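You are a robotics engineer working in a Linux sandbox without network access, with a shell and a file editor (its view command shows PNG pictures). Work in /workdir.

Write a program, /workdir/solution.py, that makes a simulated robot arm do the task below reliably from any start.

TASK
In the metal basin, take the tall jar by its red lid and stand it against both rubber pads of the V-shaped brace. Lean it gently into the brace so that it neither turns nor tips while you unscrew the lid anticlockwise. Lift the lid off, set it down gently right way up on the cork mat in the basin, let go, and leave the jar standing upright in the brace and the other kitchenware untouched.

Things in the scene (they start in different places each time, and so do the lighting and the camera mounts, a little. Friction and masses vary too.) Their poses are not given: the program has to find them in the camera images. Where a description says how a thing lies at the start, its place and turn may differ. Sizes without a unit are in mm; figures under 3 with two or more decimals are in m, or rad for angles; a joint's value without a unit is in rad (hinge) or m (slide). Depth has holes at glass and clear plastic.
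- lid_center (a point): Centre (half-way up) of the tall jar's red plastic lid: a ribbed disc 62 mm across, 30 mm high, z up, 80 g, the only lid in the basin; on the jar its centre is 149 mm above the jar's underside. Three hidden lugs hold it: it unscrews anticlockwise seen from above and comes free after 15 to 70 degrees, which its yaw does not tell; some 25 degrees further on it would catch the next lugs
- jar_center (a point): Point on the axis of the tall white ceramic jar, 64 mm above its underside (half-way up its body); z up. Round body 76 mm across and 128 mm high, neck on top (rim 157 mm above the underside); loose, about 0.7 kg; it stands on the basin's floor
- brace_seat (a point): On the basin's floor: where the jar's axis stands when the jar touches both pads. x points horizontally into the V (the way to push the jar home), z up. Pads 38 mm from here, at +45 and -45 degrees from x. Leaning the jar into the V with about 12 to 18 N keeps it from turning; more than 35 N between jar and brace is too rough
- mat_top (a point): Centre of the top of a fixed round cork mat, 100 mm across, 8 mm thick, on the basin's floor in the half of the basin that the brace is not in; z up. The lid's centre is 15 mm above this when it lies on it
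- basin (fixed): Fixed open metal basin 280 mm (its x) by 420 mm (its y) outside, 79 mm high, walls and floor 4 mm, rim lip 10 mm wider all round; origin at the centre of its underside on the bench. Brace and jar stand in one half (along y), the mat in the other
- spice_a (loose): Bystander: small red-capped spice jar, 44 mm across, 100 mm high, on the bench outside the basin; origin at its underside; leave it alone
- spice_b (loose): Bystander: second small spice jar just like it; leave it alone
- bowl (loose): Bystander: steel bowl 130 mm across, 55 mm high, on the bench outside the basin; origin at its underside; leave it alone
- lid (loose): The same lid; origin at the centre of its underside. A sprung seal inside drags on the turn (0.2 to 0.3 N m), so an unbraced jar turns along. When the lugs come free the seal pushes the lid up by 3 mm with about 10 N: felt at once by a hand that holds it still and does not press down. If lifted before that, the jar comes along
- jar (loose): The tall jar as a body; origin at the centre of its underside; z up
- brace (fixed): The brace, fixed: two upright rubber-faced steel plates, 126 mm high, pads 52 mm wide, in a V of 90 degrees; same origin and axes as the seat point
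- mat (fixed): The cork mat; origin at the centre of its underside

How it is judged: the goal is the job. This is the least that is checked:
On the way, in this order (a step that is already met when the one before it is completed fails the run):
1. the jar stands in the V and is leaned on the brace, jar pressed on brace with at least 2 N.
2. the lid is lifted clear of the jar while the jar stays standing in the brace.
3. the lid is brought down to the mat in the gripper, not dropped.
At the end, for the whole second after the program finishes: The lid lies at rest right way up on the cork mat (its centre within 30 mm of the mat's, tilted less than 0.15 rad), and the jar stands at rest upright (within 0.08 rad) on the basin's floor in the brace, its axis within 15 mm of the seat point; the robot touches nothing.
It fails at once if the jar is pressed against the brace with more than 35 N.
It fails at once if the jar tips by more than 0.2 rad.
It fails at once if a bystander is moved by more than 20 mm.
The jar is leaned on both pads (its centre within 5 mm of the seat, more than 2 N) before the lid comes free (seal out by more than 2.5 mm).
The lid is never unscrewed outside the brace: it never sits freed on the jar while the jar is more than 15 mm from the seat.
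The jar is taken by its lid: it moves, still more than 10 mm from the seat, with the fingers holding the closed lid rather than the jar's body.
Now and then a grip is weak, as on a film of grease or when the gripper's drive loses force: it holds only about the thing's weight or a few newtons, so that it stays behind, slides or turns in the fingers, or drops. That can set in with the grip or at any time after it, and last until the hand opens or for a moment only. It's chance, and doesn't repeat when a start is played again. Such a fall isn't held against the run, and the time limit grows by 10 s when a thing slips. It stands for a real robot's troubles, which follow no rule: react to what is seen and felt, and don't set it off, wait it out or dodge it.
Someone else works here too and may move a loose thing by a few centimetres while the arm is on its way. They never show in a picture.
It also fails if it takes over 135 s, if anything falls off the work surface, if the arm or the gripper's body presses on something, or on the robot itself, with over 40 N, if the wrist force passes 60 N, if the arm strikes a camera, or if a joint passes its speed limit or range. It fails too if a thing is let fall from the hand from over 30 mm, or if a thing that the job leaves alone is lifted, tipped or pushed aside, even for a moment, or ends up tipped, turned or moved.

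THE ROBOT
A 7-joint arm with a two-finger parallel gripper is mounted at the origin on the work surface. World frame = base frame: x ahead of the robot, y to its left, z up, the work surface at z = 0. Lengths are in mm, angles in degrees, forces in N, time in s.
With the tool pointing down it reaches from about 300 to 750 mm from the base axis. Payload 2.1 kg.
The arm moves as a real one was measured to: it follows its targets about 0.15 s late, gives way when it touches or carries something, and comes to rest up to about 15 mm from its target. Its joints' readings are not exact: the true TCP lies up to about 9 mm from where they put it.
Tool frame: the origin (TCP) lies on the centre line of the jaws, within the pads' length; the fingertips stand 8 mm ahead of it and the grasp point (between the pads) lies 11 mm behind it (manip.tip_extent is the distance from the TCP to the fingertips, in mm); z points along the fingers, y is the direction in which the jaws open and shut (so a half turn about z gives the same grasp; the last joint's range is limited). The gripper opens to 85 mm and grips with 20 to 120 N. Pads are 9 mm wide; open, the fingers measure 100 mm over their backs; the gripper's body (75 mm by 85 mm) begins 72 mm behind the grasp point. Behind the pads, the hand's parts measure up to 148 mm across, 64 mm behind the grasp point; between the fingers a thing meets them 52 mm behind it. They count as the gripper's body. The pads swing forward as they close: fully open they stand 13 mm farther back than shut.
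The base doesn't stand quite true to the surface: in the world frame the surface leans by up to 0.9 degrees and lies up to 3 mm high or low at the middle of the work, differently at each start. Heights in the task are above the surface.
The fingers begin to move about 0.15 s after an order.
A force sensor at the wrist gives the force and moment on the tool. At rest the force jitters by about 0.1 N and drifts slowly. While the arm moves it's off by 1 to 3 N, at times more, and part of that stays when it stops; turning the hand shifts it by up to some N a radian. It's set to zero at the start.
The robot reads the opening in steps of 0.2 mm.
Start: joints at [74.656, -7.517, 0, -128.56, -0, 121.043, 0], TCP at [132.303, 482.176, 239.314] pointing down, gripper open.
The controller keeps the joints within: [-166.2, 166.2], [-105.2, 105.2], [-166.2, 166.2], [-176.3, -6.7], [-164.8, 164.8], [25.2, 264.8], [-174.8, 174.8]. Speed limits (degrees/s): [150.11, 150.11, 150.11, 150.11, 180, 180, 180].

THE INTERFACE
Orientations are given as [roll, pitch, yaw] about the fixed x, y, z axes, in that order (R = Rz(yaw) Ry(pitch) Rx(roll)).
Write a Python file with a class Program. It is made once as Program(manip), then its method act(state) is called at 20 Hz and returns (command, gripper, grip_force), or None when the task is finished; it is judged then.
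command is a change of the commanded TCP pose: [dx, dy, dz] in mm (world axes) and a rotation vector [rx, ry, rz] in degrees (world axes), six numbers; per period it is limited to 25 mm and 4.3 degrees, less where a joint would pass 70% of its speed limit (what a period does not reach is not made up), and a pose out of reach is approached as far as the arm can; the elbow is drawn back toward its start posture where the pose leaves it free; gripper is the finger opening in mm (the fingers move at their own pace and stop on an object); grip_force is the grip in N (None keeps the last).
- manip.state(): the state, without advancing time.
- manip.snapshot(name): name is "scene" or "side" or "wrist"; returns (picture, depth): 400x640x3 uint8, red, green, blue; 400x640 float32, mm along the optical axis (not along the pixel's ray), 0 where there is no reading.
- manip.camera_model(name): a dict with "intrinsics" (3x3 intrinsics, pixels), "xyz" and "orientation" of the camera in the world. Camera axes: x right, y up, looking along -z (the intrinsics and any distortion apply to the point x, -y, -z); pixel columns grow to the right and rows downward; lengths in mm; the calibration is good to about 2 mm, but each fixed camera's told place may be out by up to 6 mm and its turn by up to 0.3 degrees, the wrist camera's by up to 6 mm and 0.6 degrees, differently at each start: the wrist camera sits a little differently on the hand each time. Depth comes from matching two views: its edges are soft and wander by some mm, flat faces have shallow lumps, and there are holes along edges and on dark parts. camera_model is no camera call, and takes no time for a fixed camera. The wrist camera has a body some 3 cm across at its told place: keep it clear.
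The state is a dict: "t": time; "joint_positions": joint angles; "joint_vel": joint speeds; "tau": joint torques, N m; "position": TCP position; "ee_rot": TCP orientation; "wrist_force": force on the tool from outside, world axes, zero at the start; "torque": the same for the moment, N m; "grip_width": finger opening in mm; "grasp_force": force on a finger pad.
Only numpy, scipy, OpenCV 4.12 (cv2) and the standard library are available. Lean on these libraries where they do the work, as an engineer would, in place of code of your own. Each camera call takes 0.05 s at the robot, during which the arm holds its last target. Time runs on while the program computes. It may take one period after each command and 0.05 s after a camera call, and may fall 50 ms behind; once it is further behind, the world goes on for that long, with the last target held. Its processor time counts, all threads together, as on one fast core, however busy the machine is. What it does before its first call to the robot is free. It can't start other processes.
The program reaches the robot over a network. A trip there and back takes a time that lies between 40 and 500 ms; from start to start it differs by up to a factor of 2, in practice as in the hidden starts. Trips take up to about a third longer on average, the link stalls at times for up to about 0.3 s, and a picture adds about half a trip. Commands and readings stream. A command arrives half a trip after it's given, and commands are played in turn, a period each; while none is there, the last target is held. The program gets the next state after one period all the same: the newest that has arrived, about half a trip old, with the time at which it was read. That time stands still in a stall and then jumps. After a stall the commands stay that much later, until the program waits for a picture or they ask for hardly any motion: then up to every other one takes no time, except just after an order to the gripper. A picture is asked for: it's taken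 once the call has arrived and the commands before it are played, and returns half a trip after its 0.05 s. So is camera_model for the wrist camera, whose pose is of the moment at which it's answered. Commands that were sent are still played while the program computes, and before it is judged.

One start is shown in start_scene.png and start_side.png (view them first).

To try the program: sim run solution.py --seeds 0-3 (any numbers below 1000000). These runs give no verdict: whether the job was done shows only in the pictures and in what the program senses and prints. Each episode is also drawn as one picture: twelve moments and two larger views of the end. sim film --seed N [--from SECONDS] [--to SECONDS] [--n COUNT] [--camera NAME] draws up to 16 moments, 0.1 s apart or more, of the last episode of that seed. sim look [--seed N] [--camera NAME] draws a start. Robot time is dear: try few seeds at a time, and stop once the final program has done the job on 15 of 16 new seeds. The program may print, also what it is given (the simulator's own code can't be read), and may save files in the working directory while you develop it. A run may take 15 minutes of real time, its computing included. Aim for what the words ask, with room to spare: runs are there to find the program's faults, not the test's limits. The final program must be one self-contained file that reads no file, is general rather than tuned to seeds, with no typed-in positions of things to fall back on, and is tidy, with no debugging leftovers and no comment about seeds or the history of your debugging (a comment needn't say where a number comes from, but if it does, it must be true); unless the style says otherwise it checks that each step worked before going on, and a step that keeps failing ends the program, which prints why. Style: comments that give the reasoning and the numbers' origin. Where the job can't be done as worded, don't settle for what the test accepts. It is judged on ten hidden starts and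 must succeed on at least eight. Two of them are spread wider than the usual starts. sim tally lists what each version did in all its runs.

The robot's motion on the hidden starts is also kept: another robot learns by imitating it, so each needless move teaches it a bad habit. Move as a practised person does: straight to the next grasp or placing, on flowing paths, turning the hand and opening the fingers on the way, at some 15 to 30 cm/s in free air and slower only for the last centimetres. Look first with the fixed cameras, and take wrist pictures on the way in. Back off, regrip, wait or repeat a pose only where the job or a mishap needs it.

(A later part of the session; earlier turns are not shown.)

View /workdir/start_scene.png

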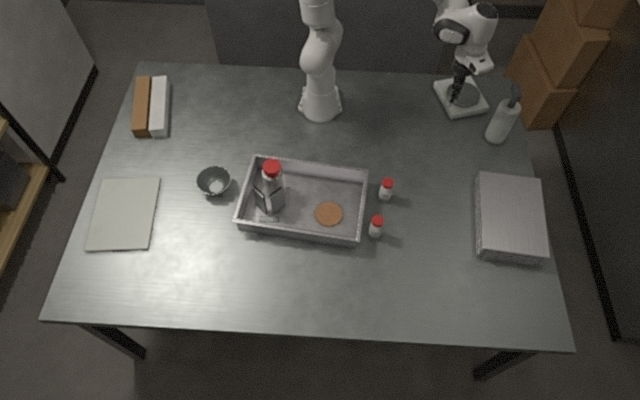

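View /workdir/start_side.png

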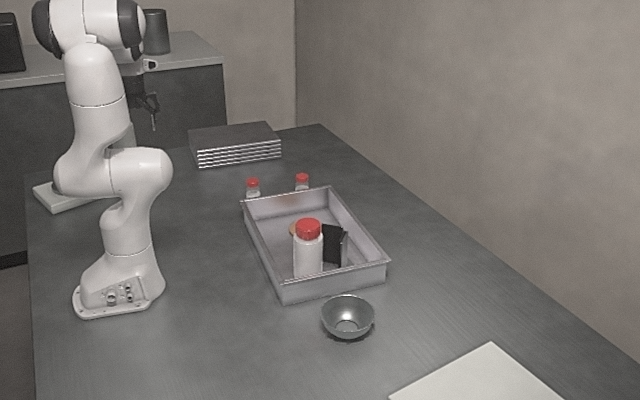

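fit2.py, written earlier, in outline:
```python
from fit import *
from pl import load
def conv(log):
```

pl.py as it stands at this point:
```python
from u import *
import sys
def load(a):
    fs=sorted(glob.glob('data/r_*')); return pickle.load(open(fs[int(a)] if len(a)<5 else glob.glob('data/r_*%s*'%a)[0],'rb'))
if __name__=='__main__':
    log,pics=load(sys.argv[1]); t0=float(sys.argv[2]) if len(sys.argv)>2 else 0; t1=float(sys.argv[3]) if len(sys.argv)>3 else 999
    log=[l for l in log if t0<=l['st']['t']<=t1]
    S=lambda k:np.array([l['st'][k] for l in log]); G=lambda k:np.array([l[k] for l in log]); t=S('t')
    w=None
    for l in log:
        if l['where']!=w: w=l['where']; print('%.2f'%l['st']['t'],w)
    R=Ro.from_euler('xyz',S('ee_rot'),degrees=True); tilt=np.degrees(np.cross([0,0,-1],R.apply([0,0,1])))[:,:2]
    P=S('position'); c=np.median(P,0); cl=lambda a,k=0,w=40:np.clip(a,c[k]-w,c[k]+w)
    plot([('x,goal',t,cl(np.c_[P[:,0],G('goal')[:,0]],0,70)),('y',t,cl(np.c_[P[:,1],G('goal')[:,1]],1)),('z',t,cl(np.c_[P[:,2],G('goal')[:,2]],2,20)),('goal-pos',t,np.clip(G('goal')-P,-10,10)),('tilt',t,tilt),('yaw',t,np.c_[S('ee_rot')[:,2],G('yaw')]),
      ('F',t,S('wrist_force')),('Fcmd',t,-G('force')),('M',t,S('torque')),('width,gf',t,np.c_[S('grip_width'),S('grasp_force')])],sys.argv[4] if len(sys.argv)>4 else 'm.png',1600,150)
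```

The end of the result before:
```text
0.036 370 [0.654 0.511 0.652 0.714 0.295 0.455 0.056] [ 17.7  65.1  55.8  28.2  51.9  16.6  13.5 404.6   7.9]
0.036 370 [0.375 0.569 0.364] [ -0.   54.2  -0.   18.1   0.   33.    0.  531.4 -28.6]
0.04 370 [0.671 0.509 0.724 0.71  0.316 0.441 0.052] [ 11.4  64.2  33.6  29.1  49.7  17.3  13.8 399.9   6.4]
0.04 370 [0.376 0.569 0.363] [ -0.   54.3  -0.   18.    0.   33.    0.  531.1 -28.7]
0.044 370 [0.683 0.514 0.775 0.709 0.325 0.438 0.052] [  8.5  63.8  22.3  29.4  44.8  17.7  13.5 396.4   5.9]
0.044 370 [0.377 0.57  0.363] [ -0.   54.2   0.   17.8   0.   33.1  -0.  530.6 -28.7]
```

```bash
cd /workdir; cat > fit3.py <<'E'
from fit2 import *
D=[conv(pickle.load(open(f,'rb'))[0]) for f in sorted(glob.glob('data/r_*'))]
ser=[]
for r,log in enumerate(D):
    Qd=ik2(log,.04,log[0][0]); lag=7; A=[];b=[];T=[];E=[];X=[]
    for k in range(70,len(log)):
        st=log[k][0]; q=st['joint_positions']; v=np.radians(st['joint_vel'])
        if st['t']>33 or st['t']<7.5: continue
        kk=np.searchsorted([l[0]['t'] for l in log],st['t']-0.4)-1
        e=np.radians(Qd[kk]-q); _,_,J=fk(q,L); J[:3]/=1e3
        A.append(np.c_[np.diag(e),J[:3].T@J[:3]@e,J[3:].T@J[3:]@e,greg(q)]); b.append(st['tau']);T.append(st['t']);E.append(np.degrees(e)); X.append(-J[:3].T@st['wrist_force'])
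    A=np.array(A);b=np.array(b);E=np.array(E);X=np.array(X)
    if r==0:
        for j in (0,1,3,4,5): ser+= [('tau%d-tau0, ext, e'%(j+1),T,np.c_[b[:,j]-b[0,j],X[:,j],E[:,j]])]
    A_=A.reshape(-1,A.shape[2]); b_=b.ravel()
    x=least_squares(lambda x:A_@x-b_,np.linalg.lstsq(A_,b_,rcond=1e-6)[0],jac=lambda x:A_,loss='soft_l1',f_scale=.05).x; print(np.median(np.abs(A_@x-b_).reshape(-1,7),0),x[:9].round(1))
    if r==0: ser+=[('res',T,np.clip((A_@x-b_).reshape(-1,7),-1,1))]
plot(ser,'m.png',1500,230)
E
python3 fit3.py
```

View /workdir/m.png

```text
[0.2   0.542 0.141 0.556 0.061 0.192 0.066] [ 32.3  57.3  47.6  12.6  32.2  11.3  16.8 426.   -2.8]
[0.247 0.504 0.307 0.492 0.069 0.193 0.067] [ 32.9  59.1  51.2   0.7  33.5  12.4  15.7 444.4  -4. ]
```

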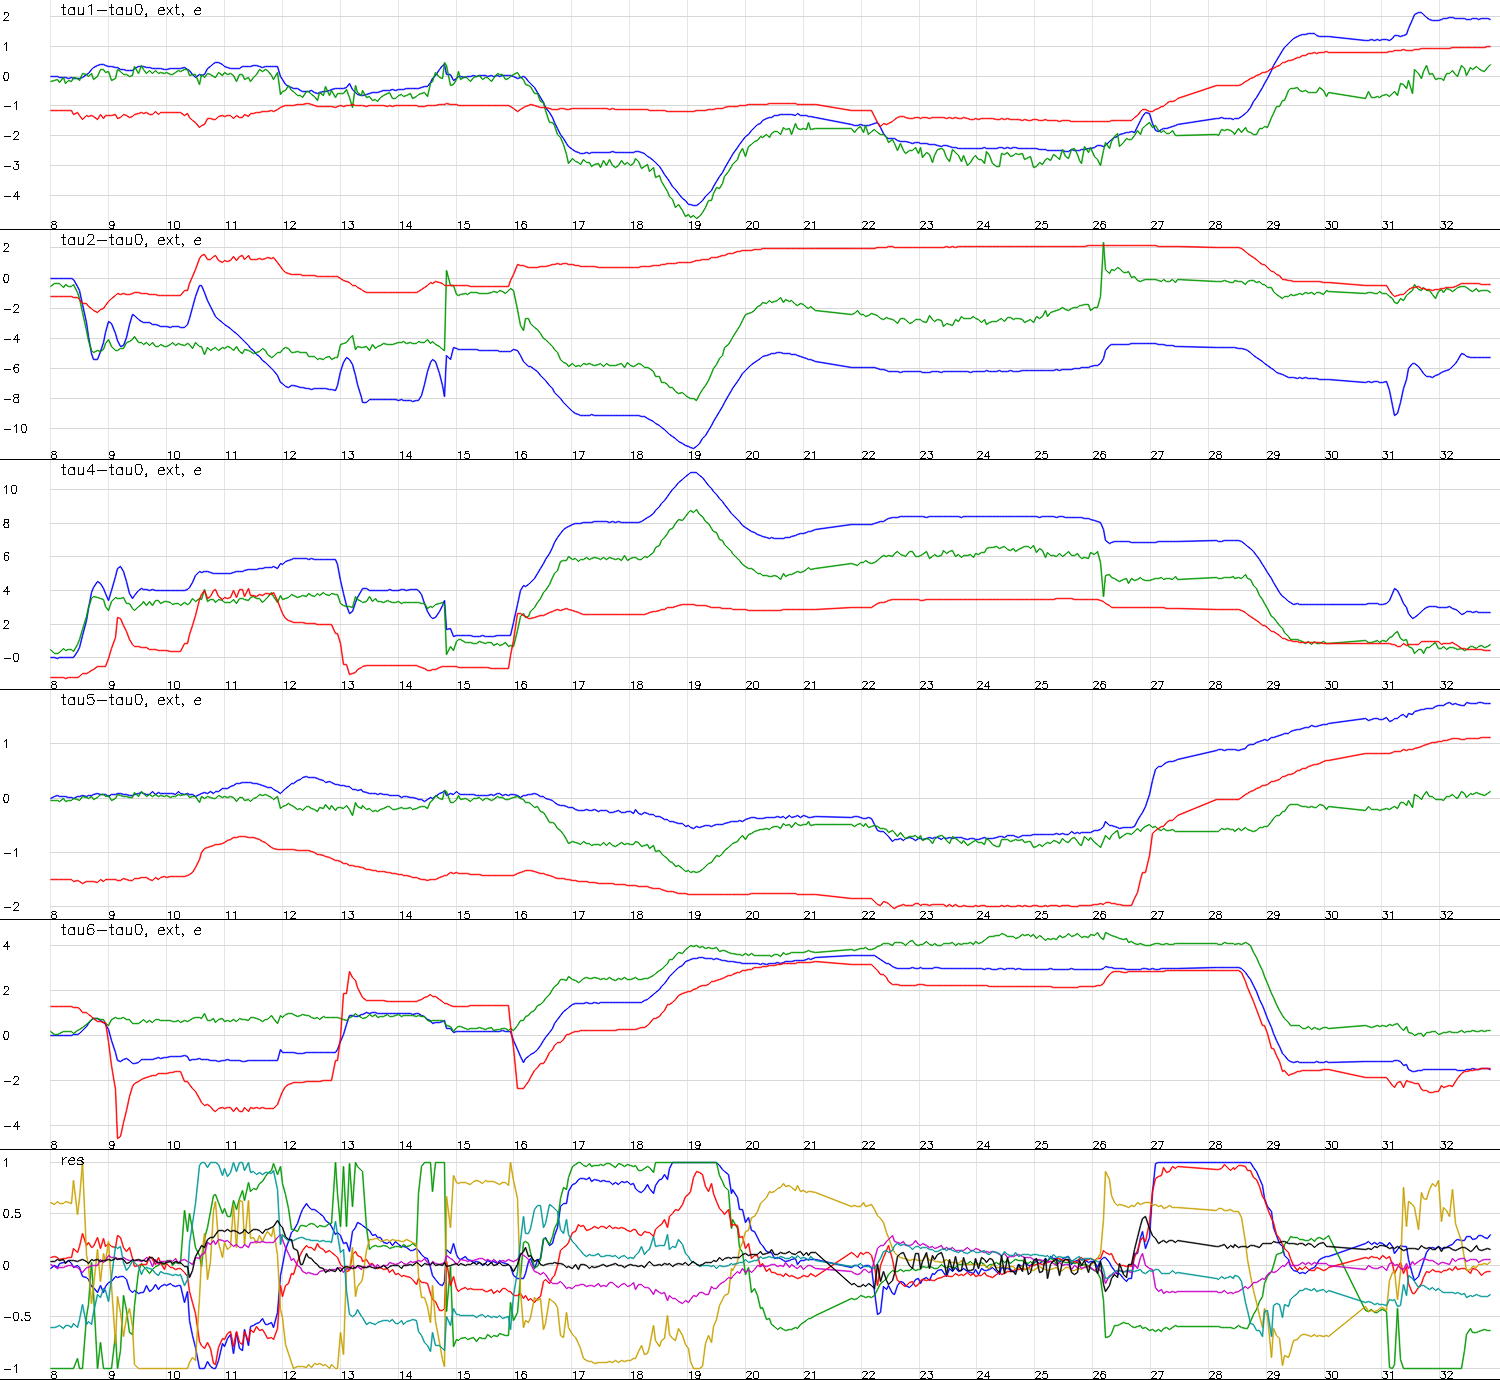

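```bash
cd /workdir; cat > fit3.py <<'E'
from fit2 import *
D=[conv(pickle.load(open(f,'rb'))[0]) for f in sorted(glob.glob('data/r_*'))]
ser=[]
for r,log in enumerate(D):
  Qd=ik2(log,.04,log[0][0]); tt=np.array([l[0]['t'] for l in log])
  for lag in (.3,.35,.4,.45,.5):
    A=[];b=[];T=[];E=[];X=[]
    for k in range(70,len(log)):
        st=log[k][0]; q=st['joint_positions']; v=np.radians(st['joint_vel'])
        if st['t']<7.5 or tt[k]-tt[k-12]>.8: continue
        e=np.radians([np.interp(st['t']-lag,tt,Qd[:,j]) for j in range(7)]-q); _,_,J=fk(q,L); J[:3]/=1e3
        if np.abs(v).max()>.25: continue
        ext=-J[:3].T@st['wrist_force']
        A.append(np.c_[np.diag(e),J[:3].T@J[:3]@e,J[3:].T@J[3:]@e,np.diag(ext)[:,:6],-np.diag(v),greg(q)]); b.append(st['tau']);T.append(st['t'])
    A=np.array(A);b=np.array(b)
    A_=A.reshape(-1,A.shape[2]); b_=b.ravel()
    x=np.linalg.lstsq(A_,b_,rcond=1e-6)[0]
    for i in range(15):
        w=1/np.sqrt(np.hypot(A_@x-b_,.03)); x=np.linalg.lstsq(A_*w[:,None],b_*w,rcond=1e-6)[0]
    print(lag,np.median(np.abs(A_@x-b_).reshape(-1,7),0),x[:9].round(1),x[9:15].round(2),x[15:22].round(1))
    if lag==.4: ser+=[('res',T,np.clip((A_@x-b_).reshape(-1,7),-1,1))]
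plot(ser,'m.png',1500,330)
E
python3 fit3.py
```

```text
0.3 [0.138 0.236 0.112 0.232 0.069 0.099 0.052] [ 47.2  35.3  29.3  12.3  38.6  18.7  13.3 106.5   3.7] [0.78 0.63 0.71 0.78 0.18 0.41] [13.6  3.4 11.7  2.2 -2.4  1.1  3.3]
0.35 [0.125 0.24  0.108 0.257 0.07  0.08  0.047] [ 46.7  38.3  31.4  14.6  38.7  19.2  13.2 132.6   4. ] [0.73 0.59 0.67 0.69 0.14 0.34] [12.4  3.4 11.   2.  -3.3  1.   2.5]
0.4 [0.104 0.209 0.104 0.298 0.067 0.071 0.047] [ 44.8  43.1  34.1  14.8  38.6  19.   13.1 176.8   4.2] [0.65 0.55 0.6  0.58 0.09 0.25] [10.8  3.8  8.5  0.6 -5.6  0.7  1.7]
0.45 [0.089 0.19  0.091 0.349 0.064 0.062 0.047] [ 41.6  48.6  38.1  13.7  38.   18.4  13.  227.4   4.5] [0.56 0.49 0.52 0.47 0.02 0.14] [ 8.1  3.6  6.9 -1.5 -6.5  0.5  0.9]
0.5 [0.088 0.206 0.078 0.374 0.069 0.053 0.042] [ 39.6  50.3  38.1  13.6  38.9  18.5  12.8 227.6   4.7] [0.56 0.49 0.52 0.46 0.02 0.14] [ 3.4  1.3  3.1 -3.4 -6.2  0.3  0. ]
0.3 [0.153 0.293 0.116 0.235 0.053 0.203 0.048] [51.9 34.1 30.9 13.1 36.  18.4 13.8 76.3  2.3] [0.85 0.69 0.74 0.87 0.15 0.49] [17.9  5.9 17.2  2.7 -2.1  0.2  4.1]
0.35 [0.143 0.268 0.114 0.242 0.053 0.179 0.045] [52.2 36.6 32.9 13.1 36.2 19.3 13.7 93.5  2.6] [0.82 0.66 0.72 0.82 0.13 0.43] [16.3  5.9 17.3  1.8 -2.2  0.4  3.4]
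0.4 [0.131 0.246 0.108 0.254 0.053 0.143 0.039] [ 51.9  40.3  35.5  13.9  36.4  20.2  13.6 121.7   2.9] [0.77 0.61 0.67 0.74 0.08 0.36] [14.6  5.8 17.4  1.3 -2.4  0.5  2.7]
0.45 [0.121 0.219 0.105 0.271 0.056 0.129 0.041] [ 50.4  44.7  38.9  14.   37.1  20.7  13.5 159.8   3.1] [0.7  0.56 0.61 0.64 0.03 0.26] [12.   5.6 16.5  0.2 -3.2  0.7  1.9]
0.5 [0.118 0.201 0.097 0.294 0.057 0.093 0.037] [ 46.   49.8  42.9  10.2  36.5  19.9  13.3 215.    3.6] [ 0.61  0.49  0.53  0.54 -0.05  0.14] [ 7.9  5.9 15.6 -2.4 -4.4  0.6  1.2]
```

```bash
cd /workdir; cat > a3.py <<'E'
from pl import *
np.set_printoptions(precision=1,suppress=True,linewidth=220)
for a in sys.argv[1:]:
  log,pics=load(a); last=0
  for k in range(80,len(log)):
    l=log[k]; st=l['st']
    if st['t']-last<.45 or np.ptp([x['sp'] for x in log[k-10:k+1]],axis=0).max()>2.5: continue
    last=st['t']; l=log[k-7]
    R=Ro.from_euler('xyz',st['ee_rot'],degrees=True)
    M=st['torque']; 
    print('%5.1f'%st['t'],st['position'],'e',l['sp']-st['position'],(Ro.from_matrix(l['sr'])*R.inv()).as_rotvec(degrees=True),'F',-st['wrist_force'],'M',np.array2string(M,precision=2),'tau',st['tau'],l['sliding'].round())
E
python3 a3.py 10845248907
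```

```text
  6.9 [565.3 -75.9 147.7] e [ 0.9 -1.8  6. ] [-0.9 -1.3 -1.1] F [-0.2  0.1 -0.3] M [ 0.01 -0.02  0.  ] tau [ -1.4 -37.7  -1.2  22.6  -0.2   3.4   0.5] [-1. -1.  1. -1. -1.  1.  1.]
  7.4 [566.1 -76.3 149.9] e [ 0.  -1.3  4.2] [-0.8 -1.  -0.9] F [-0.3  0.1  0.7] M [-0.09 -0.19  0.01] tau [ -1.1 -38.1  -0.7  22.5  -0.1   3.3   0.5] [-1. -1.  1. -1. -1.  1.  1.]
  8.3 [566.1 -76.2 149.8] e [-0.  -1.4  4.2] [-0.8 -1.1 -0.9] F [-0.3  0.1  0.9] M [-0.12 -0.19 -0.01] tau [ -1.1 -38.5  -0.3  22.5  -0.1   3.3   0.5] [-1. -1.  1. -1. -1.  1.  1.]
  9.6 [570.3 -76.  161.7] e [-0.7 -1.7 26.5] [-0.6  1.1 -1. ] F [-0.   0.3  9.9] M [-0.07  0.   -0.01] tau [ -1.1 -43.6  -0.2  28.8  -0.1   2.4   0.5] [-1. -1.  1.  1. -1. -1.  1.]
 10.0 [571.2 -75.8 174.1] e [-1.6 -2.1 14.3] [-0.8  0.2 -1. ] F [ 0.3 -0.2  9.5] M [-0.03  0.04 -0.01] tau [ -1.1 -42.3  -0.   27.6  -0.1   2.5   0.5] [-1. -1.  1.  1. -1. -1.  1.]
 12.2 [ 609.4 -111.5  172.3] e [ 9.2 -0.6 12.1] [0.6 0.5 0.7] F [-0.1 -0.3  9.7] M [-0.01  0.01  0.  ] tau [ -1.1 -45.4   0.1  28.8   1.4   2.4  -0.5] [-1.  1.  1.  1.  0. -1. -1.]
 12.7 [ 616.3 -110.5  172.1] e [ 1.9 -2.2 13.1] [-0.8  0.5 -1.2] F [0.1 0.2 9.3] M [-0.03 -0.04 -0.01] tau [ -0.7 -46.6  -0.1  28.9  -0.2   2.5   0.1] [-1.  1.  1.  1. -1. -1.  1.]
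 13.5 [ 615.5 -110.2  168.1] e [ 6.4 -3.3  1. ] [-1.2 -2.  -1. ] F [ 0.1 -0.1  8.4] M [-0.01  0.08 -0.  ] tau [ -1.2 -45.4   0.1  25.9  -0.2   4.3   0.5] [-1.  1.  1. -1. -1.  1.  1.]
 14.0 [ 616.2 -110.6  156.8] e [ 5.6 -2.9 12.4] [-1.1 -1.7 -1. ] F [-0.   0.3  9.4] M [-0.01 -0.01 -0.01] tau [ -1.2 -47.9   0.2  27.3  -0.1   4.2   0.5] [-1.  1.  1. -1. -1.  1.  1.]
 15.1 [ 612.3 -109.6  150. ] e [ 3.3 -2.8 -0.1] [-1. -1. -1.] F [ 0.4 -0.   6.1] M [-0.09 -0.13 -0.01] tau [ -1.5 -43.2  -0.   23.9  -0.1   3.5   0.5] [-1.  1.  1. -1. -1.  1.  1.]
 15.6 [ 612.3 -109.4  149.8] e [ 3.2 -2.9  0.2] [-1. -1. -1.] F [ 1.2 -0.9 -0.2] M [ 0.07  0.22 -0.01] tau [ -1.4 -41.6   0.2  22.8  -0.2   3.4   0.5] [-1.  1.  1. -1. -1.  1.  1.]
 17.2 [ 616.7 -112.9  150.2] e [ 14.8 -11.6   9.5] [-1.2 -1.4 -1.2] F [ 4.4 -4.1  5.1] M [ 1.3   1.21 -0.09] tau [ -3.4 -45.2  -1.9  28.7  -0.3   3.9   0.4] [-1.  1.  1.  1. -1. -1.  1.]
 17.7 [ 617.5 -113.2  150.3] e [ 14.4 -11.6   9.6] [-1.3 -1.4 -1. ] F [ 5.1 -5.6  5.8] M [ 1.79  1.57 -0.08] tau [ -4.1 -46.   -2.6  29.6  -0.3   4.5   0.4] [-1.  1.  1.  1. -1. -1.  1.]
 18.2 [ 617.5 -113.2  150.3] e [ 14.4 -11.6   9.7] [-1.3 -1.5 -1. ] F [ 5.  -5.5  5.8] M [ 1.73  1.51 -0.08] tau [ -4.1 -46.   -2.5  29.6  -0.4   4.5   0.4] [-1.  1.  1.  1. -1. -1.  1.]
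 20.4 [ 619.9 -113.8  150.3] e [ 27.3 -12.7   4. ] [-1.8 -3.4 -0.5] F [10.7 -7.2  0.9] M [ 2.24  3.26 -0.09] tau [ -4.2 -44.5  -2.6  30.3  -0.6   6.5   0.3] [-1.  1.  1.  1. -1. -1.  1.]
 20.9 [ 620.  -113.5  150.2] e [ 28.1 -11.6   2.6] [-1.8 -3.5 -0.4] F [11.6 -5.2 -1.5] M [ 1.74  3.53 -0.03] tau [ -3.  -42.9  -1.5  29.4  -0.6   6.4   0.2] [-1.  1.  1.  1. -1. -0.  1.]
 21.4 [ 620.1 -113.5  150.2] e [ 28.8 -12.4   3.4] [-1.8 -3.6 -0.5] F [12.2 -5.2 -1.8] M [1.66 3.67 0.01] tau [ -2.8 -42.7  -1.3  29.4  -0.6   6.6   0.2] [-1.  1.  1.  1. -1. -0.  1.]
 22.2 [ 620.1 -113.6  150.3] e [ 29.  -12.8   3.8] [-1.8 -3.6 -0.5] F [12.3 -6.1 -0.7] M [1.97 3.74 0.  ] tau [ -3.6 -43.6  -2.   30.2  -0.6   6.8   0.3] [-1.  1.  1.  1. -1. -0.  1.]
 22.7 [ 620.1 -113.6  150.3] e [ 28.9 -14.    5. ] [-1.9 -3.5  4.4] F [12.5 -6.2 -0.7] M [1.96 3.74 0.01] tau [ -3.5 -43.6  -1.9  30.2  -0.7   6.8   0.1] [-1.  1.  1.  1. -1. -1. -1.]
 23.1 [ 621.3 -112.4  150.3] e [ 27.1 -15.2   5.4] [-2.  -3.   5.5] F [12.7 -6.4 -0.5] M [ 1.96  3.65 -0.13] tau [ -3.9 -43.9  -2.   30.4  -1.    6.3  -0.7] [-1.  1.  1.  1. -1. -1. -1.]
 23.6 [ 621.5 -112.1  150.3] e [ 26.8 -15.6   5.3] [-2.  -3.   5.6] F [12.6 -7.2 -0.6] M [ 1.98  3.79 -0.18] tau [ -4.  -43.9  -2.   30.5  -1.1   6.2  -0.7] [-1.  1.  1.  1. -1. -1. -1.]
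 24.1 [ 621.5 -112.2  150.3] e [ 26.9 -15.6   5.3] [-2.  -3.   5.5] F [12.9 -7.  -0.5] M [ 1.97  3.85 -0.14] tau [ -4.1 -43.9  -2.   30.5  -1.1   6.2  -0.7] [-1.  1.  1.  1. -1. -1. -1.]
 24.6 [ 621.6 -112.   150.3] e [ 26.8 -15.7   5.3] [-2.  -3.   5.4] F [12.4 -7.  -0.9] M [ 1.96  3.76 -0.13] tau [ -4.2 -43.9  -2.   30.5  -1.1   6.2  -0.7] [-1.  1.  1.  1. -1. -1. -1.]
 25.1 [ 621.6 -112.   150.3] e [ 26.7 -15.7   5.3] [-2.  -3.   5.6] F [13.  -7.3 -0.5] M [ 1.97  3.89 -0.15] tau [ -4.2 -43.8  -1.9  30.5  -1.1   6.2  -0.7] [-1.  1.  1.  1. -1. -1. -1.]
 25.6 [ 621.6 -112.2  150.4] e [ 26.7 -15.5   5.3] [-2.  -3.1  5.5] F [14.  -7.5 -1.8] M [ 1.98  4.19 -0.12] tau [ -4.2 -43.8  -1.8  30.5  -1.    6.2  -0.7] [-1.  1.  1.  1. -1. -1. -1.]
 26.0 [ 621.6 -112.3  150.4] e [ 26.8 -15.4   5.3] [-2.  -3.1  5.7] F [13.6 -7.4 -1.5] M [ 1.93  4.09 -0.12] tau [ -4.2 -43.8  -1.7  30.5  -1.    6.2  -0.7] [-1.  1.  1.  1. -1. -1. -1.]
 26.5 [ 621.6 -112.7  150.5] e [ 26.8 -15.    5.2] [-1.9 -3.1  5.5] F [13.5 -7.1 -1.5] M [ 1.84  4.06 -0.12] tau [ -4.  -43.7  -1.6  30.5  -0.9   6.2  -0.7] [-1.  1.  1.  1. -1. -1. -1.]
 27.0 [ 621.7 -113.4  150.8] e [ 26.7 -14.3   4.9] [-1.8 -3.   5.4] F [14.4 -6.8 -3. ] M [ 1.75  4.36 -0.11] tau [ -3.9 -43.5  -1.3  30.3  -0.8   6.1  -0.7] [-1.  1.  1.  1. -1. -1. -1.]
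 27.5 [ 621.9 -113.7  153. ] e [ 26.5 -14.    2.6] [-1.8 -3.2  5.1] F [16.2 -6.6 -7.1] M [ 1.92  4.73 -0.03] tau [ -3.8 -42.5  -1.3  29.2  -0.8   6.2  -0.6] [-1.  1.  1.  1. -1. -1. -1.]
 28.0 [ 622.1 -113.8  153.7] e [ 26.6 -11.9   1.9] [-1.3 -3.3  1.2] F [15.7 -7.  -7.2] M [ 1.9   4.67 -0.02] tau [ -3.5 -42.2  -1.2  29.   -0.7   6.1  -0.6] [ 1.  1. -1.  1.  0. -1. -1.]
 28.5 [ 622.1 -113.8  153.7] e [ 26.7 -11.3   2.1] [-0.6 -3.5  0.4] F [15.4 -7.5 -7.2] M [ 2.05  4.64 -0.01] tau [ -3.9 -42.3  -2.1  29.1   0.5   6.2  -0.4] [ 1.  1. -1.  1.  1. -1. -1.]
 29.3 [ 622.1 -113.8  153.7] e [ 26.7 -11.3   2.1] [-0.6 -3.5  0.4] F [15.4 -7.1 -7.1] M [1.95 4.65 0.01] tau [ -3.6 -42.4  -2.6  29.1   0.7   6.2  -0.4] [ 1.  1. -1.  1.  1. -1. -1.]
 30.6 [ 620.8 -113.3  153.5] e [-4.   1.6  4.3] [0.3 0.9 0.9] F [ 1.2 -1.5 -1.3] M [0.29 0.41 0.02] tau [ -0.1 -43.6  -0.2  24.7   1.    2.1  -0.5] [ 1.  1. -1.  1.  1. -1. -1.]
 31.1 [ 620.  -112.5  153.4] e [-3.2  0.8  4.6] [0.2 0.7 0.7] F [-0.1 -0.4 -0.6] M [ 0.02  0.02 -0.  ] tau [  0.2 -43.8  -0.3  24.3   1.1   1.8  -0.5] [ 1.  1. -1.  1.  1. -1. -1.]
 33.6 [ 618.3 -114.   194.3] e [-3.5  2.7 13.6] [0.6 0.6 0.7] F [ 0.2 -0.1  0.8] M [-0.07 -0.01  0.  ] tau [  0.5 -43.8  -0.3  25.5   1.5   1.8  -0.5] [ 1. -1. -1.  1.  1. -1. -1.]
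 34.1 [ 617.5 -114.1  202.9] e [-2.9  2.9  5.1] [0.7 0.5 0.7] F [-0.2  0.1  1. ] M [-0.08 -0.   -0.01] tau [  0.6 -43.   -0.3  25.2   1.5   1.8  -0.5] [ 1. -1. -1.  1.  1. -1. -1.]
 38.2 [686.2 101.6  26.1] e [  5.1   0.5 -11.1] [ 0.4 -1.3  0.7] F [ 1.8  0.  -6.6] M [-0.09  0.41 -0.03] tau [ -0.7 -46.4   0.5  19.6   1.2   3.4  -0.5] [ 1.  1. -1. -1.  1.  1. -1.]
 38.6 [686.1 101.6  25.9] e [  5.    0.5 -10.5] [ 0.4 -1.3  0.7] F [ 2.8 -0.1 -9.9] M [-0.04  0.66 -0.04] tau [ -0.3 -44.5   0.2  18.7   1.3   3.4  -0.5] [ 1.  1. -1. -1.  1.  1. -1.]
 39.6 [686.1 101.6  25.8] e [  4.9   0.5 -10.2] [ 0.3 -1.3  0.7] F [  4.2   0.  -13.1] M [-0.12  0.95 -0.04] tau [ -0.  -44.9   0.1  18.8   1.3   3.4  -0.6] [ 1.  1. -1. -1.  1.  1. -1.]
 40.1 [686.1 101.6  25.8] e [ 4.8  0.4 -9.8] [ 0.3 -1.4  0.7] F [  4.3   0.1 -13.3] M [-0.11  0.97 -0.05] tau [ -0.  -44.9   0.   18.8   1.3   3.4  -0.6] [ 1.  1. -1. -1.  1.  1. -1.]
 41.5 [686.6 100.2 105.7] e [-5.4  0.3  8.1] [0.1 1.1 0.6] F [-0.2  0.8 -0.7] M [-0.05 -0.   -0.01] tau [  0.4 -48.1   0.1  23.    1.4   1.6  -0.5] [ 1. -1. -1. -1.  1. -1. -1.]
```

```bash
cd /workdir; cat > fit3.py <<'E'
from fit2 import *
D=[conv(pickle.load(open(f,'rb'))[0]) for f in sorted(glob.glob('data/r_*'))]
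ser=[]
for r,log in enumerate(D):
  Qd=ik2(log,.04,log[0][0]); tt=np.array([l[0]['t'] for l in log])
  Js=[]
  for l in log: J=fk(l[0]['joint_positions'],L)[2]; J[:3]/=1e3; Js.append(J)
  G=[greg(l[0]['joint_positions']) for l in log]
  P=np.array([l[1] for l in log])
  for lag,tc in ((.4,.1),(.4,.25),(.4,.5),(.4,1),(.4,2)):
    A=[];b=[];T=[];E=[];X=[]; F=np.zeros(3)
    for k in range(70,len(log)):
        st=log[k][0]; q=st['joint_positions']; v=np.radians(st['joint_vel'])
        F+=(1-np.exp(-(tt[k]-tt[k-1])/tc))*(st['wrist_force']-F)
        if st['t']<7.5 or tt[k]-tt[k-12]>.8 or np.ptp(P[k-12:k-3],axis=0).max()>1.5: continue
        e=np.radians([np.interp(st['t']-lag,tt,Qd[:,j]) for j in range(7)]-q); J=Js[k]
        if np.abs(v).max()>.25: continue
        ext=-J[:3].T@F
        A.append(np.c_[np.diag(e),J[:2].T@J[:2]@e,J[2:3].T@J[2:3]@e,J[3:].T@J[3:]@e,-J[:3].T*F,-np.diag(v),G[k]]); b.append(st['tau']);T.append(st['t'])
    A=np.array(A);b=np.array(b)
    A_=A.reshape(-1,A.shape[2]); b_=b.ravel()
    x=np.linalg.lstsq(A_,b_,rcond=1e-6)[0]
    for i in range(15):
        w=1/np.sqrt(np.hypot(A_@x-b_,.03)); x=np.linalg.lstsq(A_*w[:,None],b_*w,rcond=1e-6)[0]
    print(tc,np.mean(np.abs(A_@x-b_).reshape(-1,7),0),x[:10].round(1),x[10:13].round(2),x[13:20].round(1))
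E
python3 fit3.py
```

```text
0.1 [0.138 0.045 0.069 0.033 0.127 0.017 0.063] [ 45.4  44.6  42.   39.5  27.1  23.2  13.3 237.7 688.6   3.8] [0.06 0.47 0.05] [ 11.6   8.9   6.8   6.6 -17.5   0.9   1.7]
0.25 [0.153 0.045 0.084 0.033 0.122 0.016 0.063] [ 44.3  45.   42.8  39.5  26.   23.2  13.2 245.4 697.3   4. ] [0.04 0.46 0.04] [ 11.    9.1   7.1   6.7 -17.3   1.    1.7]
0.5 [0.192 0.046 0.12  0.036 0.112 0.015 0.063] [ 41.5  45.8  42.6  39.   25.4  23.1  13.4 264.1 713.7   3.7] [0.01 0.43 0.02] [  6.6   9.2   7.5   6.8 -17.3   1.4   1.6]
1 [0.236 0.049 0.164 0.04  0.094 0.018 0.064] [ 49.   45.7  36.6  38.   27.8  23.2  14.3 283.9 721.    2.1] [-0.01  0.29  0.01] [  6.8   8.3   8.8   7.  -14.6   1.3   1.3]
2 [0.247 0.05  0.177 0.04  0.087 0.019 0.065] [ 55.4  45.6  31.4  37.8  29.3  23.3  14.5 285.5 721.9   1.6] [-0.01  0.23  0.01] [ 10.9   8.    7.2   7.  -12.    1.2   1.2]
0.1 [0.212 0.077 0.112 0.074 0.114 0.024 0.076] [ 45.8  46.   49.1  44.   23.4  23.5  13.7 239.9 673.8   2.6] [0.05 0.38 0.05] [ 12.4  21.   15.7  11.1 -19.6   0.4   2.6]
0.25 [0.221 0.079 0.125 0.073 0.109 0.026 0.076] [ 46.5  46.3  46.5  43.6  24.2  23.5  13.8 253.  689.4   2.3] [0.03 0.34 0.03] [ 12.4  21.7  15.2  11.1 -20.    0.5   2.6]
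0.5 [0.238 0.081 0.149 0.074 0.101 0.027 0.077] [ 48.6  46.2  42.8  43.1  26.1  23.6  14.2 275.4 701.5   1.6] [-0.    0.27  0.02] [ 13.4  21.8  15.2  11.1 -18.4   0.7   2.4]
1 [0.253 0.084 0.177 0.077 0.092 0.029 0.078] [ 51.   46.   42.2  42.7  28.4  23.7  14.6 286.9 708.9   0.7] [-0.01  0.23  0.02] [ 14.9  21.6  15.5  11.1 -14.3   0.7   2.2]
2 [0.26  0.085 0.192 0.076 0.084 0.028 0.078] [ 53.1  46.1  40.1  42.5  29.8  23.7  14.7 288.4 712.4   0.6] [-0.01  0.22  0.02] [ 16.4  21.3  15.   11.1 -11.1   0.7   2.2]
```

```bash
cd /workdir; cat > fit3.py <<'E'
from fit2 import *
D=[conv(pickle.load(open(f,'rb'))[0]) for f in sorted(glob.glob('data/r_*')+glob.glob('data/e1_*'))]
for alpha in (.035,.04,.045):
  A=[];b=[];V=[];X=[]
  for r,log in enumerate(D):
    Qd=ik2(log,alpha,log[0][0]); tt=np.array([l[0]['t'] for l in log]); P=np.array([l[1] for l in log]); lag=.4
    for k in range(70,len(log)):
        st=log[k][0]; q=st['joint_positions']; v=np.radians(st['joint_vel'])
        if st['t']<7.5 or tt[k]-tt[k-12]>.8 or np.ptp(P[k-12:k-3],axis=0).max()>1.5 or np.abs(v).max()>.25: continue
        e=np.radians([np.interp(st['t']-lag,tt,Qd[:,j]) for j in range(7)]-q); J=fk(q,L)[2]; J[:3]/=1e3
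        A.append(np.c_[np.diag(e),J.T*(J@e),-np.diag(v),greg(q)]); b.append(st['tau']); V.append(v); X.append(-J[:3].T@st['wrist_force'])
  A=np.array(A);b=np.array(b);V=np.array(V);X=np.array(X)
  A_=A.reshape(-1,A.shape[2]); b_=b.ravel()
  x=np.linalg.lstsq(A_,b_,rcond=1e-6)[0]
  for i in range(15):
        w=1/np.sqrt(np.hypot(A_@x-b_,.03)); x=np.linalg.lstsq(A_*w[:,None],b_*w,rcond=1e-6)[0]
  print(alpha,np.mean(np.abs(A_@x-b_).reshape(-1,7),0),x[:13].round(1),x[13:20].round(1))
  fr=A[:,:,:13]@x[:13]-X
  print(np.percentile(fr,[3,15,85,97],axis=0))
E
python3 fit3.py
```

```text
0.035 [0.452 0.183 0.45  0.357 0.104 0.07  0.097] [ 16.   55.   68.8  47.5  26.2  21.9  18.1 205.2 418.1 698.5   5.6  12.2  -2.5] [  0.3  15.9   2.2   9.1 -11.    1.7   1.8]
[[-1.883 -2.742 -1.806  0.137 -1.055 -0.79  -1.139]
 [-1.639 -2.162 -0.562  0.406 -0.991 -0.566 -0.883]
 [-0.187 -0.307  1.139  2.347 -0.26   1.163  0.494]
 [ 0.456  0.06   1.811  3.164  0.397  1.417  0.528]]
0.04 [0.438 0.143 0.472 0.374 0.11  0.07  0.099] [  1.5  55.6  78.4  47.9  32.2  21.9  16.3 199.7 468.3 686.5  -7.3  13.   -0.8] [-3.2 15.7 38.8  8.3 -4.2  1.7  2. ]
[[-1.782 -2.712 -2.274  0.095 -1.156 -0.814 -1.171]
 [-1.453 -2.15  -0.714  0.386 -1.076 -0.57  -0.918]
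 [-0.175 -0.244  1.484  2.329 -0.288  1.155  0.5  ]
 [ 0.417  0.103  2.872  3.159  0.49   1.417  0.567]]
0.045 [0.453 0.138 0.537 0.385 0.12  0.07  0.103] [ -1.8  55.9  67.8  48.   34.2  21.9  14.3 197.8 475.5 680.8 -13.9  13.4   1.9] [-7.3 15.5 56.9  7.6  4.   1.5  2.3]
[[-1.709 -2.694 -2.276  0.067 -1.235 -0.837 -1.25 ]
 [-1.351 -2.146 -0.793  0.365 -1.103 -0.572 -0.998]
 [-0.103 -0.206  1.595  2.313 -0.285  1.14   0.508]
 [ 0.416  0.137  4.198  3.149  0.579  1.421  0.589]]
```

```bash
cd /workdir; sed -i 's/-np.diag(v),greg(q)\]/-np.diag(v),greg(q),np.kron(np.eye(4)[r][None],np.eye(7))]/' fit3.py; python3 fit3.py
```

```text
0.035 [0.158 0.078 0.187 0.059 0.089 0.019 0.078] [ 42.7  50.4  37.3  41.5  24.3  23.   18.  261.7 370.  716.2   1.1   4.3   3.1] [-5.8 12.3 15.   9.2 -5.6  1.   4.3]
[[-2.237 -2.826 -1.199  0.133 -1.009 -0.769 -1.614]
 [-1.933 -2.06  -0.615  0.404 -0.906 -0.539 -1.264]
 [-0.106 -0.358  1.326  2.253 -0.219  1.081  0.592]
 [ 0.75   0.028  1.701  3.154  0.317  1.401  0.624]]
0.04 [0.165 0.069 0.217 0.06  0.072 0.024 0.073] [ 41.2  48.8  40.6  41.2  30.9  22.8  18.  263.4 388.5 714.8  -6.4   4.6   1.4] [15.2 11.9 26.5  8.8 -0.5  1.1  3.8]
[[-3.006 -2.808 -1.437  0.118 -1.039 -0.774 -1.481]
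 [-2.403 -2.04  -0.436  0.407 -0.964 -0.525 -1.163]
 [-0.176 -0.374  1.213  2.273 -0.254  1.081  0.594]
 [ 0.913 -0.     1.516  3.156  0.473  1.412  0.669]]
0.045 [0.226 0.074 0.271 0.063 0.08  0.025 0.072] [ 30.8  48.5  29.2  41.   30.7  22.7  16.7 264.8 417.4 715.9 -10.5   4.5   2.1] [21.7 11.  28.3  8.8  1.9  1.1  3.7]
[[-3.308 -2.821 -1.412  0.107 -1.105 -0.776 -1.451]
 [-2.327 -2.035 -0.601  0.395 -0.962 -0.519 -1.154]
 [-0.178 -0.375  0.898  2.282 -0.261  1.072  0.594]
 [ 0.907 -0.001  1.267  3.158  0.545  1.417  0.687]]
```

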